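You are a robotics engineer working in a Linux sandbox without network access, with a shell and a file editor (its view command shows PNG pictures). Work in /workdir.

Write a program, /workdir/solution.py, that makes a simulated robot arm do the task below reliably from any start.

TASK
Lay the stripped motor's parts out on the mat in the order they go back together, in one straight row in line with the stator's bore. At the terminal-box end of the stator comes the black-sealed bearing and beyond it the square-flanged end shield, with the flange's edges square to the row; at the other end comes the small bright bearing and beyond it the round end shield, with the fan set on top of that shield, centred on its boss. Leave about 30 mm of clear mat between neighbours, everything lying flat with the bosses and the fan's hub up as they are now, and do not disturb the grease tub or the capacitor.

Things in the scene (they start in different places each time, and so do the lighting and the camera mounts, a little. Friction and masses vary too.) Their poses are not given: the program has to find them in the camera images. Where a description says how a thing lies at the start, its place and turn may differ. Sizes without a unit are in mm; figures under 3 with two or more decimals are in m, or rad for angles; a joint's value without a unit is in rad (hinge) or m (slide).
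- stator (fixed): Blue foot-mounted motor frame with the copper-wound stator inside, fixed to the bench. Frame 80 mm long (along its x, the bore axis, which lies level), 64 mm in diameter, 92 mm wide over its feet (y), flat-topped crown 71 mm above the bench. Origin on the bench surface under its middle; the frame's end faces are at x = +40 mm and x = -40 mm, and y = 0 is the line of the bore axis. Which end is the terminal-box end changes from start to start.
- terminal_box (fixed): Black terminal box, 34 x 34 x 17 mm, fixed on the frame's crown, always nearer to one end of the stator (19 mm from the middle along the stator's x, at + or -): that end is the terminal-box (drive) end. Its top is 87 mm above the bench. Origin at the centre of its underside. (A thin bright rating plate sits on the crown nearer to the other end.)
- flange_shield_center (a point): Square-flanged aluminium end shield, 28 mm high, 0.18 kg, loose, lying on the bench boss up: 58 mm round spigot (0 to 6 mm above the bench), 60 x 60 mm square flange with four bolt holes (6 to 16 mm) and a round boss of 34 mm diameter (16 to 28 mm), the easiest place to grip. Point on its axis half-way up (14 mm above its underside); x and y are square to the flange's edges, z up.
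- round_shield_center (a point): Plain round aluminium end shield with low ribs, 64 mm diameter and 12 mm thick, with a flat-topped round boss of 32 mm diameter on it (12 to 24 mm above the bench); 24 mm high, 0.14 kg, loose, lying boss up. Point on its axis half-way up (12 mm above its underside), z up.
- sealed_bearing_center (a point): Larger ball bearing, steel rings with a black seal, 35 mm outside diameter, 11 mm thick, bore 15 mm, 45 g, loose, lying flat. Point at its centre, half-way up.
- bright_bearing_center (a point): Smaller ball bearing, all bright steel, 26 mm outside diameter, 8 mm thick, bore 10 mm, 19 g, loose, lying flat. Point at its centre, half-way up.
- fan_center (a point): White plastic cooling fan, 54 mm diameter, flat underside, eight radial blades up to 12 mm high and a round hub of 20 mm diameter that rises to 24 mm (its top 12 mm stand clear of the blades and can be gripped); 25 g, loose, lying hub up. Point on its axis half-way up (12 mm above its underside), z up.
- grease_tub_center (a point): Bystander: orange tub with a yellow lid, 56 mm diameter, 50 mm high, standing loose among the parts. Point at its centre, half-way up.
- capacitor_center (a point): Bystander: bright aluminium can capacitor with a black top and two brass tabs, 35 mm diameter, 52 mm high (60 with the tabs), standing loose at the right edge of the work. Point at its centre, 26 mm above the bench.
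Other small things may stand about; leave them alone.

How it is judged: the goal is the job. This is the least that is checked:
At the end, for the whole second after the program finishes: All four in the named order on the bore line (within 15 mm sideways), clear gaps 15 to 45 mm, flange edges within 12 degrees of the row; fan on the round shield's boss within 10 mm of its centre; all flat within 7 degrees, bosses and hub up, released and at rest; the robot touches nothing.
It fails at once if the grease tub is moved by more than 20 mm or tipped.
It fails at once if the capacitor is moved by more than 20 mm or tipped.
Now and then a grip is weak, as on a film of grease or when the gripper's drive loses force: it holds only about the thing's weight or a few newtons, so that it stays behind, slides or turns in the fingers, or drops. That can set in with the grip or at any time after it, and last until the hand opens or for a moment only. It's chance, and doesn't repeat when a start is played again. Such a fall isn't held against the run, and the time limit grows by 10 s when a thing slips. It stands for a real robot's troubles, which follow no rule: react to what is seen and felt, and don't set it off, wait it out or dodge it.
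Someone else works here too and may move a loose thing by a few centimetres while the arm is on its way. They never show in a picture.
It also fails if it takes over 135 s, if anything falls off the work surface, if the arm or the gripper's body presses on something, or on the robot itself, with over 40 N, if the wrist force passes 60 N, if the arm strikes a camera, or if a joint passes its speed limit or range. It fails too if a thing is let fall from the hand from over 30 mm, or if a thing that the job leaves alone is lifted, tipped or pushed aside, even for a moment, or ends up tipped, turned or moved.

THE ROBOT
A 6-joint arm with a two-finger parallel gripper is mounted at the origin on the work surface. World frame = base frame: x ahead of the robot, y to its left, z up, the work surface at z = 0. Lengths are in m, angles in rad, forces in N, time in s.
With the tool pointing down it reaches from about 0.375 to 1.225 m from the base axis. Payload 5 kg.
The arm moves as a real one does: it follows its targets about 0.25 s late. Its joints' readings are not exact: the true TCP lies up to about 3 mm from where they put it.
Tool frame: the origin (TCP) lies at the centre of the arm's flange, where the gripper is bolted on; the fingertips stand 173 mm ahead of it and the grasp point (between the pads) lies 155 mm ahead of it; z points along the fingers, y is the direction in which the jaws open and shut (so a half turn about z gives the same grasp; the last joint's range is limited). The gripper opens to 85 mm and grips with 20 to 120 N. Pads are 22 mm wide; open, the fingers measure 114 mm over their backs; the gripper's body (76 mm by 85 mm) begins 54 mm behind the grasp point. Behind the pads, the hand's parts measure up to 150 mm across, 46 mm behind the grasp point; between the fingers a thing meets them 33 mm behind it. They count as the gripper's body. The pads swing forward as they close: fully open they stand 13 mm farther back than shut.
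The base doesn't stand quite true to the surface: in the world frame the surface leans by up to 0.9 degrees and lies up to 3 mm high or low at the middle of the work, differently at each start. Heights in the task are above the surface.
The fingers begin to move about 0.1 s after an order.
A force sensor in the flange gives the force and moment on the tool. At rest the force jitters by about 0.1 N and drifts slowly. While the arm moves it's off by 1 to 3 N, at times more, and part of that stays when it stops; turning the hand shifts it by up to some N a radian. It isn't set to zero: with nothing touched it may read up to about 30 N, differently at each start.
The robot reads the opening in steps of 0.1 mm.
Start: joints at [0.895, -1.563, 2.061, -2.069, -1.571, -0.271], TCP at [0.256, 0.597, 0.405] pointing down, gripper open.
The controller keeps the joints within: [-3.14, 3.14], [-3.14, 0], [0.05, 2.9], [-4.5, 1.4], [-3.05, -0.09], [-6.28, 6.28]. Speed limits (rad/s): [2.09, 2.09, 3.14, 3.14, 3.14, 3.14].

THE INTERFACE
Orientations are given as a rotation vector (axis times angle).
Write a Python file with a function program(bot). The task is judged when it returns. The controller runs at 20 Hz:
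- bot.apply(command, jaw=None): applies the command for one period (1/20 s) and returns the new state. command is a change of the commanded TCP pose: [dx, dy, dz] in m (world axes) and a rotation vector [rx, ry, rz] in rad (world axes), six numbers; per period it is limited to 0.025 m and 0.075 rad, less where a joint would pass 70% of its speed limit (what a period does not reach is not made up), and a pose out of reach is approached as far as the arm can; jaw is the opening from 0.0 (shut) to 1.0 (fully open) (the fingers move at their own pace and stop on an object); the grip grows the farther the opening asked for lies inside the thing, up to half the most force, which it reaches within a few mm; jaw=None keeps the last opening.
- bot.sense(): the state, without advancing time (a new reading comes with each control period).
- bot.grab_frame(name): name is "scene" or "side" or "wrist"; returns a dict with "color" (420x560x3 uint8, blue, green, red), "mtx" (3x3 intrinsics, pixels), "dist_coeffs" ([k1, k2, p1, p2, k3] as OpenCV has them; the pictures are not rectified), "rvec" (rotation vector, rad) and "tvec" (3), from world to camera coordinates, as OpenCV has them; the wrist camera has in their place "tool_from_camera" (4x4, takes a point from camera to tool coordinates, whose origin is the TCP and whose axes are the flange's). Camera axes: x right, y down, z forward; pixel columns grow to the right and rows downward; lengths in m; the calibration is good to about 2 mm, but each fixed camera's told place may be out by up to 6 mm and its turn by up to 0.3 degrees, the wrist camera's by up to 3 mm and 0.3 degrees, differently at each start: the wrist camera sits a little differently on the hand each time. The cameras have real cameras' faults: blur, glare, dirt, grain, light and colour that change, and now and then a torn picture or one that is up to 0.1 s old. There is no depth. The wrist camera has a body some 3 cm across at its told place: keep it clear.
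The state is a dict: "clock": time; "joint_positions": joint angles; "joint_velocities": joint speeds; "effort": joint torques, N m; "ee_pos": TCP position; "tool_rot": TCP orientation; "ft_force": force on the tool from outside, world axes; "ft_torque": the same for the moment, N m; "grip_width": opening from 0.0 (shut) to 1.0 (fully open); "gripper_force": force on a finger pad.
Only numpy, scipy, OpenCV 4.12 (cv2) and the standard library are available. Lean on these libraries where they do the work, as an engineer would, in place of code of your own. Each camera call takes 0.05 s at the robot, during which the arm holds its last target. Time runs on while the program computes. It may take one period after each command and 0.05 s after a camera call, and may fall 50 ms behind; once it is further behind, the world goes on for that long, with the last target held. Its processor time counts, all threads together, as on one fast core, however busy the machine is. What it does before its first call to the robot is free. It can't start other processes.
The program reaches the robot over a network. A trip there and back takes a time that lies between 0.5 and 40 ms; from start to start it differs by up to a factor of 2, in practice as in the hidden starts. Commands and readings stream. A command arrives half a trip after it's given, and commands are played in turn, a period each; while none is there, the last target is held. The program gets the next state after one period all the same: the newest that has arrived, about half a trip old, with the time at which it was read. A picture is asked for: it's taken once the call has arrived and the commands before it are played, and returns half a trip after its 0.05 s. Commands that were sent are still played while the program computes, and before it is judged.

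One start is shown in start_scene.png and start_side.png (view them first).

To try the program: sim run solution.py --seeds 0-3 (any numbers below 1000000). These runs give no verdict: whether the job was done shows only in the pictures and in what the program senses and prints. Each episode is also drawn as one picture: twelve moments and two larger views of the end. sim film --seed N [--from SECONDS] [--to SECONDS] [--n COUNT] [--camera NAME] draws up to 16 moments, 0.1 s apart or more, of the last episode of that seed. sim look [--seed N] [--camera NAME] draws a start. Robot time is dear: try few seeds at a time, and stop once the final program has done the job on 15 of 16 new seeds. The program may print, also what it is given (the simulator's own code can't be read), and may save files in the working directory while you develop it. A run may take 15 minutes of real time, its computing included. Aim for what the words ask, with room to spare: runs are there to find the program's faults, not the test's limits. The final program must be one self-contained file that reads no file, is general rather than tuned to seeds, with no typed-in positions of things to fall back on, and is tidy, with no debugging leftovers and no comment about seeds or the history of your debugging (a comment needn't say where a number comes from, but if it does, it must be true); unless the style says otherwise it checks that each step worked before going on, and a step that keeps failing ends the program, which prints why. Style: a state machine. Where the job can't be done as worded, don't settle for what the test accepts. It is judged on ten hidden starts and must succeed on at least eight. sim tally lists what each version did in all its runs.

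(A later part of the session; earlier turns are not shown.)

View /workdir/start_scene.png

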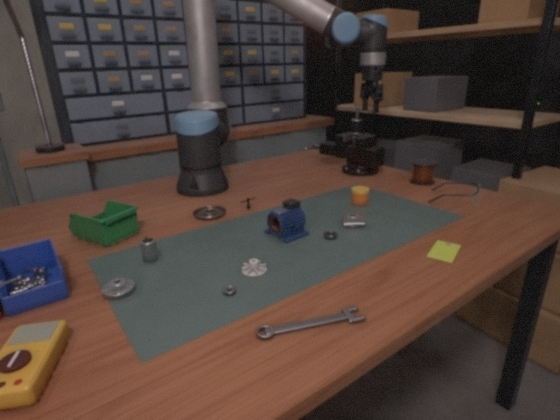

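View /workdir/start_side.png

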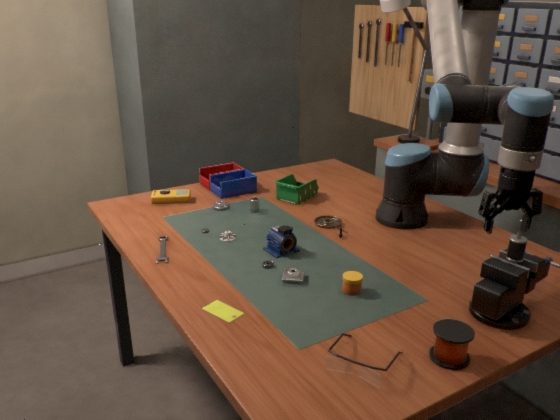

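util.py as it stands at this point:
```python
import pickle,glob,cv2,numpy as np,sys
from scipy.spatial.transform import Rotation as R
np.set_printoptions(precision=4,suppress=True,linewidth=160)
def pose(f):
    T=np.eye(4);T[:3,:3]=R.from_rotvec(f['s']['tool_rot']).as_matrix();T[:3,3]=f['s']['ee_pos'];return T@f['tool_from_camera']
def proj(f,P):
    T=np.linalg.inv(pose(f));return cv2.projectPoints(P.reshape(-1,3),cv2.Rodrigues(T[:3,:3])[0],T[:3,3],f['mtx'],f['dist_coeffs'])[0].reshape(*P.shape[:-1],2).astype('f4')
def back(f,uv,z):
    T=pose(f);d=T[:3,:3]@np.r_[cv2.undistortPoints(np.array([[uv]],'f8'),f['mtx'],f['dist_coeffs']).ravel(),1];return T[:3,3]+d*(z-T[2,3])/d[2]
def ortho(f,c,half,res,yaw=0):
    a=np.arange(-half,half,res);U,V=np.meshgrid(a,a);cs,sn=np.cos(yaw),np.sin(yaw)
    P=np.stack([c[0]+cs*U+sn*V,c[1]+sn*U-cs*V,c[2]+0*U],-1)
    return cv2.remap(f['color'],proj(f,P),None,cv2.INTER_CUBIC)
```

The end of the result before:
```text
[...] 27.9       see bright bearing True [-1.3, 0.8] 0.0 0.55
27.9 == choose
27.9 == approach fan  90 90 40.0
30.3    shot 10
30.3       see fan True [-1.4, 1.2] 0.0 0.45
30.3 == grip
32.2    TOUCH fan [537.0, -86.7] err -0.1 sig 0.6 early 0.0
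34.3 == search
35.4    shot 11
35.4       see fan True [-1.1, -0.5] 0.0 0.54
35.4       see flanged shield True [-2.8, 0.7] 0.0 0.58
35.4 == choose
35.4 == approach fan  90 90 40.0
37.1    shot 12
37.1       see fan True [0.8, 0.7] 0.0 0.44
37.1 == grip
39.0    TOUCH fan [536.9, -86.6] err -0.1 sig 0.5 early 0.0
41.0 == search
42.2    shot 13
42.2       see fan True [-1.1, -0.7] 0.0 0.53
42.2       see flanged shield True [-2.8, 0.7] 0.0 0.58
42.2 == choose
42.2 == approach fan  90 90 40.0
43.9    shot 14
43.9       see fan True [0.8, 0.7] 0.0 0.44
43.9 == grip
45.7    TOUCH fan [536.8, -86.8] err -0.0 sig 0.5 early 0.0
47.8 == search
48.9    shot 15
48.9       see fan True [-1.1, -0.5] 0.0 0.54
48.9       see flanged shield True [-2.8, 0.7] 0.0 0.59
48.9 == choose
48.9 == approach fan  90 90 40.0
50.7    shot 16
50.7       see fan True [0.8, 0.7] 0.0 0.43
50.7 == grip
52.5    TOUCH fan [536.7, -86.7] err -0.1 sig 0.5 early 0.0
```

```bash
cd /workdir; cat > st.py <<'E'
from util import *
L=pickle.load(open(f'data/{sys.argv[1]}.pkl','rb'));a,b=map(float,sys.argv[2:4]);z=0.4047
for c,j,s in L['steps']:
    z+=c[2]
    if a<s['clock']<b: print(f"{s['clock']:.2f} cmd {z*1e3:.2f} z {s['ee_pos'][2]*1e3:.2f} jaw {j*85:.0f} w {s['grip_width']*85:.1f} G {s['gripper_force']:.1f}",s['ft_force'].round(1))
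E
cat > sh.py <<'E'
from util import *
L=pickle.load(open(f'data/{sys.argv[1]}.pkl','rb'));ids=list(map(int,sys.argv[2:])) or range(len(L['shots']))
im=[cv2.putText(L['shots'][i][0].copy(),str(i),(5,25),0,.8,(0,0,255),2) for i in ids];n=3 if len(im)<=9 else 6;im+=[0*im[0]]*(-len(im)%n)
m=np.vstack([np.hstack(im[k:k+n]) for k in range(0,len(im),n)]);cv2.imwrite('m.png',m if n==3 else cv2.resize(m,None,fx=.55,fy=.55,interpolation=cv2.INTER_AREA))
E
python3 st.py r24716633 30.2 33.8; python3 st.py r24716633 17.6 19.2;  python3 sh.py r24716633 0 2 4 5 6 7 8 9 10
```

View /workdir/m.png

```text
30.37 cmd 209.52 z 212.03 jaw 40 w 40.1 G 0.0 [  2.5   7.8 -12.4]
30.42 cmd 204.55 z 212.00 jaw 40 w 40.1 G 0.0 [  2.8   7.7 -12.6]
30.47 cmd 199.28 z 211.71 jaw 40 w 40.1 G 0.0 [  2.9   7.7 -12.3]
30.52 cmd 194.14 z 210.70 jaw 40 w 40.1 G 0.0 [  2.5   7.4 -11.8]
30.57 cmd 189.55 z 208.69 jaw 40 w 40.1 G 0.0 [  2.2   6.9 -12.1]
30.62 cmd 185.92 z 205.76 jaw 40 w 40.1 G 0.0 [  2.1   7.5 -12.4]
30.67 cmd 183.66 z 202.21 jaw 40 w 40.1 G 0.0 [  1.7   7.8 -12.1]
30.72 cmd 183.21 z 198.41 jaw 40 w 40.1 G 0.0 [  1.1   8.3 -13. ]
30.77 cmd 184.97 z 194.71 jaw 40 w 40.1 G 0.0 [  1.3   8.3 -12.9]
30.82 cmd 186.54 z 191.57 jaw 40 w 40.1 G 0.0 [  2.3   7.7 -12.7]
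30.87 cmd 186.54 z 189.22 jaw 40 w 40.1 G 0.0 [  1.9   7.7 -12.9]
30.92 cmd 186.54 z 187.87 jaw 40 w 40.1 G 0.0 [  1.8   7.3 -12.9]
30.97 cmd 186.54 z 187.22 jaw 40 w 40.1 G 0.0 [  1.6   7.6 -12.9]
31.02 cmd 186.39 z 186.92 jaw 40 w 40.1 G 0.0 [  2.    7.5 -12.8]
31.07 cmd 186.24 z 186.76 jaw 40 w 40.1 G 0.0 [  2.    7.4 -12.7]
31.12 cmd 186.09 z 186.67 jaw 40 w 40.1 G 0.0 [  2.    7.3 -13. ]
31.17 cmd 185.94 z 186.58 jaw 40 w 40.1 G 0.0 [  2.1   7.4 -12.6]
31.22 cmd 185.79 z 186.48 jaw 40 w 40.1 G 0.0 [  2.3   7.4 -12.6]
31.27 cmd 185.64 z 186.37 jaw 40 w 40.1 G 0.0 [  2.4   7.5 -13.1]
31.32 cmd 185.49 z 186.25 jaw 40 w 40.1 G 0.0 [  2.4   7.6 -12.8]
31.37 cmd 185.34 z 186.12 jaw 40 w 40.1 G 0.0 [  2.2   7.4 -12.8]
31.42 cmd 185.19 z 185.98 jaw 40 w 40.1 G 0.0 [  2.5   7.5 -12.9]
31.47 cmd 185.04 z 185.85 jaw 40 w 40.1 G 0.0 [  1.9   7.8 -12.8]
31.52 cmd 184.89 z 185.70 jaw 40 w 40.1 G 0.0 [  2.1   7.5 -12.7]
31.57 cmd 184.74 z 185.56 jaw 40 w 40.1 G 0.0 [  2.1   7.5 -12.5]
31.62 cmd 184.59 z 185.41 jaw 40 w 40.1 G 0.0 [  2.    7.3 -12.6]
31.67 cmd 184.44 z 185.26 jaw 40 w 40.1 G 0.0 [  2.1   7.6 -12.7]
31.72 cmd 184.29 z 185.11 jaw 40 w 40.1 G 0.0 [  2.2   7.8 -12.8]
31.77 cmd 184.14 z 184.96 jaw 40 w 40.1 G 0.0 [  2.2   7.9 -12.8]
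31.82 cmd 183.99 z 184.81 jaw 40 w 40.1 G 0.0 [  2.4   7.6 -12.4]
31.87 cmd 183.84 z 184.66 jaw 40 w 40.1 G 0.0 [  2.3   7.6 -12.7]
31.92 cmd 183.69 z 184.51 jaw 40 w 40.1 G 0.0 [  2.3   7.7 -12.7]
31.97 cmd 183.54 z 184.36 jaw 40 w 40.1 G 0.0 [  2.3   7.5 -12.7]
32.02 cmd 183.39 z 184.21 jaw 40 w 40.1 G 0.0 [  2.5   7.7 -12.4]
32.07 cmd 183.24 z 184.06 jaw 40 w 40.1 G 0.4 [  2.3   7.8 -11.9]
32.12 cmd 183.09 z 183.95 jaw 40 w 40.1 G 1.2 [  1.8   8.  -10.2]
32.17 cmd 186.90 z 183.83 jaw 40 w 40.1 G 2.0 [ 1.3  8.2 -8.3]
32.22 cmd 184.20 z 183.76 jaw 40 w 40.1 G 2.7 [ 1.1  8.3 -7.5]
32.27 cmd 184.90 z 183.99 jaw 40 w 40.1 G 0.8 [  1.7   7.8 -10.9]
32.32 cmd 186.10 z 184.30 jaw 40 w 40.1 G 0.0 [  2.5   7.7 -12.7]
32.37 cmd 187.01 z 184.47 jaw 40 w 40.1 G 0.0 [  2.    8.  -12.5]
32.42 cmd 187.40 z 184.72 jaw 40 w 40.1 G 0.0 [  2.2   8.1 -12.8]
32.47 cmd 187.03 z 185.16 jaw 40 w 40.1 G 0.0 [  1.8   7.9 -12.9]
32.52 cmd 186.58 z 185.68 jaw 40 w 40.1 G 0.0 [  2.    7.8 -13.3]
32.57 cmd 186.58 z 186.13 jaw 40 w 40.1 G 0.0 [  2.1   7.5 -12.9]
32.62 cmd 186.58 z 186.40 jaw 0 w 40.1 G 0.0 [  2.2   7.  -13. ]
32.67 cmd 186.58 z 186.53 jaw 0 w 40.1 G 0.0 [  2.3   7.1 -13.1]
32.72 cmd 186.58 z 186.58 jaw 0 w 36.5 G 0.0 [  2.    7.3 -13.1]
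32.77 cmd 186.58 z 186.60 jaw 0 w 29.3 G 0.0 [  2.3   7.2 -13.1]
32.82 cmd 186.58 z 186.62 jaw 0 w 21.8 G 0.0 [  2.1   7.3 -12.9]
32.87 cmd 186.58 z 186.80 jaw 0 w 16.9 G 58.5 [ 0.5  8.6 -4.5]
32.92 cmd 186.58 z 186.85 jaw 0 w 16.8 G 58.4 [ 0.2  7.9 -6.6]
32.97 cmd 186.58 z 186.85 jaw 0 w 16.8 G 58.5 [ 0.3  7.9 -6.8]
33.02 cmd 186.65 z 186.85 jaw 0 w 16.8 G 58.5 [ 0.2  8.1 -6.9]
33.07 cmd 186.76 z 186.85 jaw 0 w 16.8 G 58.5 [ 0.5  8.1 -6.9]
33.12 cmd 186.85 z 186.86 jaw 0 w 16.8 G 58.5 [ 0.6  8.1 -7.1]
33.17 cmd 186.88 z 186.87 jaw 0 w 16.8 G 58.5 [ 1.   7.8 -8.2]
33.22 cmd 186.85 z 186.88 jaw 0 w 16.8 G 58.5 [ 1.3  7.7 -9.3]
33.27 cmd 186.81 z 186.90 jaw 0 w 16.8 G 58.5 [  1.7   7.3 -10.8]
33.32 cmd 186.81 z 186.91 jaw 32 w 16.8 G 58.5 [  1.9   7.1 -11.4]
33.37 cmd 186.81 z 186.91 jaw 32 w 16.8 G 58.5 [  2.    7.2 -11.7]
33.42 cmd 186.81 z 186.89 jaw 32 w 20.4 G 0.0 [  1.8   7.2 -12.9]
33.47 cmd 186.81 z 186.86 jaw 32 w 27.6 G 0.0 [  1.6   7.2 -12.6]
33.52 cmd 186.81 z 186.85 jaw 32 w 31.8 G 0.0 [  1.8   7.4 -13.1]
33.57 cmd 186.81 z 186.85 jaw 32 w 32.0 G 0.0 [  1.8   7.6 -12.9]
33.62 cmd 186.81 z 186.85 jaw 32 w 32.0 G 0.0 [  1.8   7.3 -13.1]
33.67 cmd 191.96 z 186.85 jaw 32 w 32.0 G 0.0 [  1.9   7.2 -12.8]
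33.72 cmd 202.89 z 186.89 jaw 32 w 32.0 G 0.0 [  2.    7.5 -13.3]
33.77 cmd 215.24 z 187.48 jaw 32 w 32.0 G 0.0 [  2.4   7.4 -14.1]
17.65 cmd 179.76 z 180.63 jaw 52 w 52.0 G 2.8 [ 0.4  8.  -8.5]
17.70 cmd 183.58 z 180.58 jaw 52 w 52.0 G 4.3 [-0.3  8.6 -5.1]
17.75 cmd 180.88 z 180.56 jaw 52 w 52.0 G 5.2 [-0.6  9.1 -3.5]
17.80 cmd 181.91 z 180.78 jaw 52 w 52.0 G 0.1 [  1.6   7.4 -13.2]
17.85 cmd 183.69 z 181.01 jaw 52 w 52.0 G 0.0 [  1.6   8.  -13.9]
17.90 cmd 185.03 z 181.19 jaw 52 w 52.0 G 0.0 [  1.7   8.  -13.8]
17.95 cmd 185.60 z 181.57 jaw 52 w 52.0 G 0.0 [  1.8   8.1 -13.3]
18.00 cmd 185.05 z 182.23 jaw 52 w 52.0 G 0.0 [  1.9   8.1 -13. ]
18.05 cmd 184.40 z 183.01 jaw 52 w 52.0 G 0.0 [  2.4   7.8 -12.7]
18.10 cmd 184.40 z 183.68 jaw 52 w 52.0 G 0.0 [  2.2   7.7 -12.8]
18.15 cmd 184.40 z 184.08 jaw 52 w 52.0 G 0.0 [  2.5   7.9 -13.1]
18.20 cmd 184.40 z 184.28 jaw 0 w 52.0 G 0.0 [  2.3   7.8 -13.5]
18.25 cmd 184.40 z 184.36 jaw 0 w 52.0 G 0.0 [  2.    7.7 -13.2]
18.30 cmd 184.40 z 184.40 jaw 0 w 48.5 G 0.0 [  2.7   7.6 -13.4]
18.35 cmd 184.40 z 184.42 jaw 0 w 41.3 G 0.0 [  2.3   7.6 -13.6]
18.40 cmd 184.40 z 184.43 jaw 0 w 33.9 G 0.0 [  2.5   7.7 -13.6]
18.45 cmd 184.40 z 184.72 jaw 0 w 29.1 G 58.4 [ 1.1  9.2 -2. ]
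18.50 cmd 184.40 z 184.78 jaw 0 w 29.1 G 58.6 [ 1.3  8.4 -4.8]
18.55 cmd 184.40 z 184.78 jaw 0 w 29.1 G 58.6 [ 1.6  8.6 -5. ]
18.79 cmd 187.37 z 184.78 jaw 0 w 29.1 G 58.6 [ 1.6  8.4 -5.1]
18.84 cmd 193.54 z 184.81 jaw 0 w 29.1 G 58.7 [ 2.   7.8 -7.5]
18.89 cmd 200.25 z 185.01 jaw 0 w 29.0 G 59.3 [  3.    7.4 -15.1]
18.94 cmd 207.06 z 186.06 jaw 0 w 29.0 G 59.3 [  2.9   7.5 -15.7]
18.99 cmd 213.50 z 188.47 jaw 0 w 29.0 G 59.3 [  2.2   7.1 -16.3]
19.04 cmd 219.12 z 192.09 jaw 0 w 29.0 G 59.3 [  2.2   7.1 -15.6]
19.09 cmd 223.46 z 196.64 jaw 0 w 29.0 G 59.3 [  2.1   7.3 -15.9]
19.14 cmd 226.07 z 201.72 jaw 0 w 29.0 G 59.3 [  1.5   7.4 -15.1]
19.19 cmd 226.50 z 206.92 jaw 0 w 29.0 G 59.3 [  0.7   8.4 -14.6]
```

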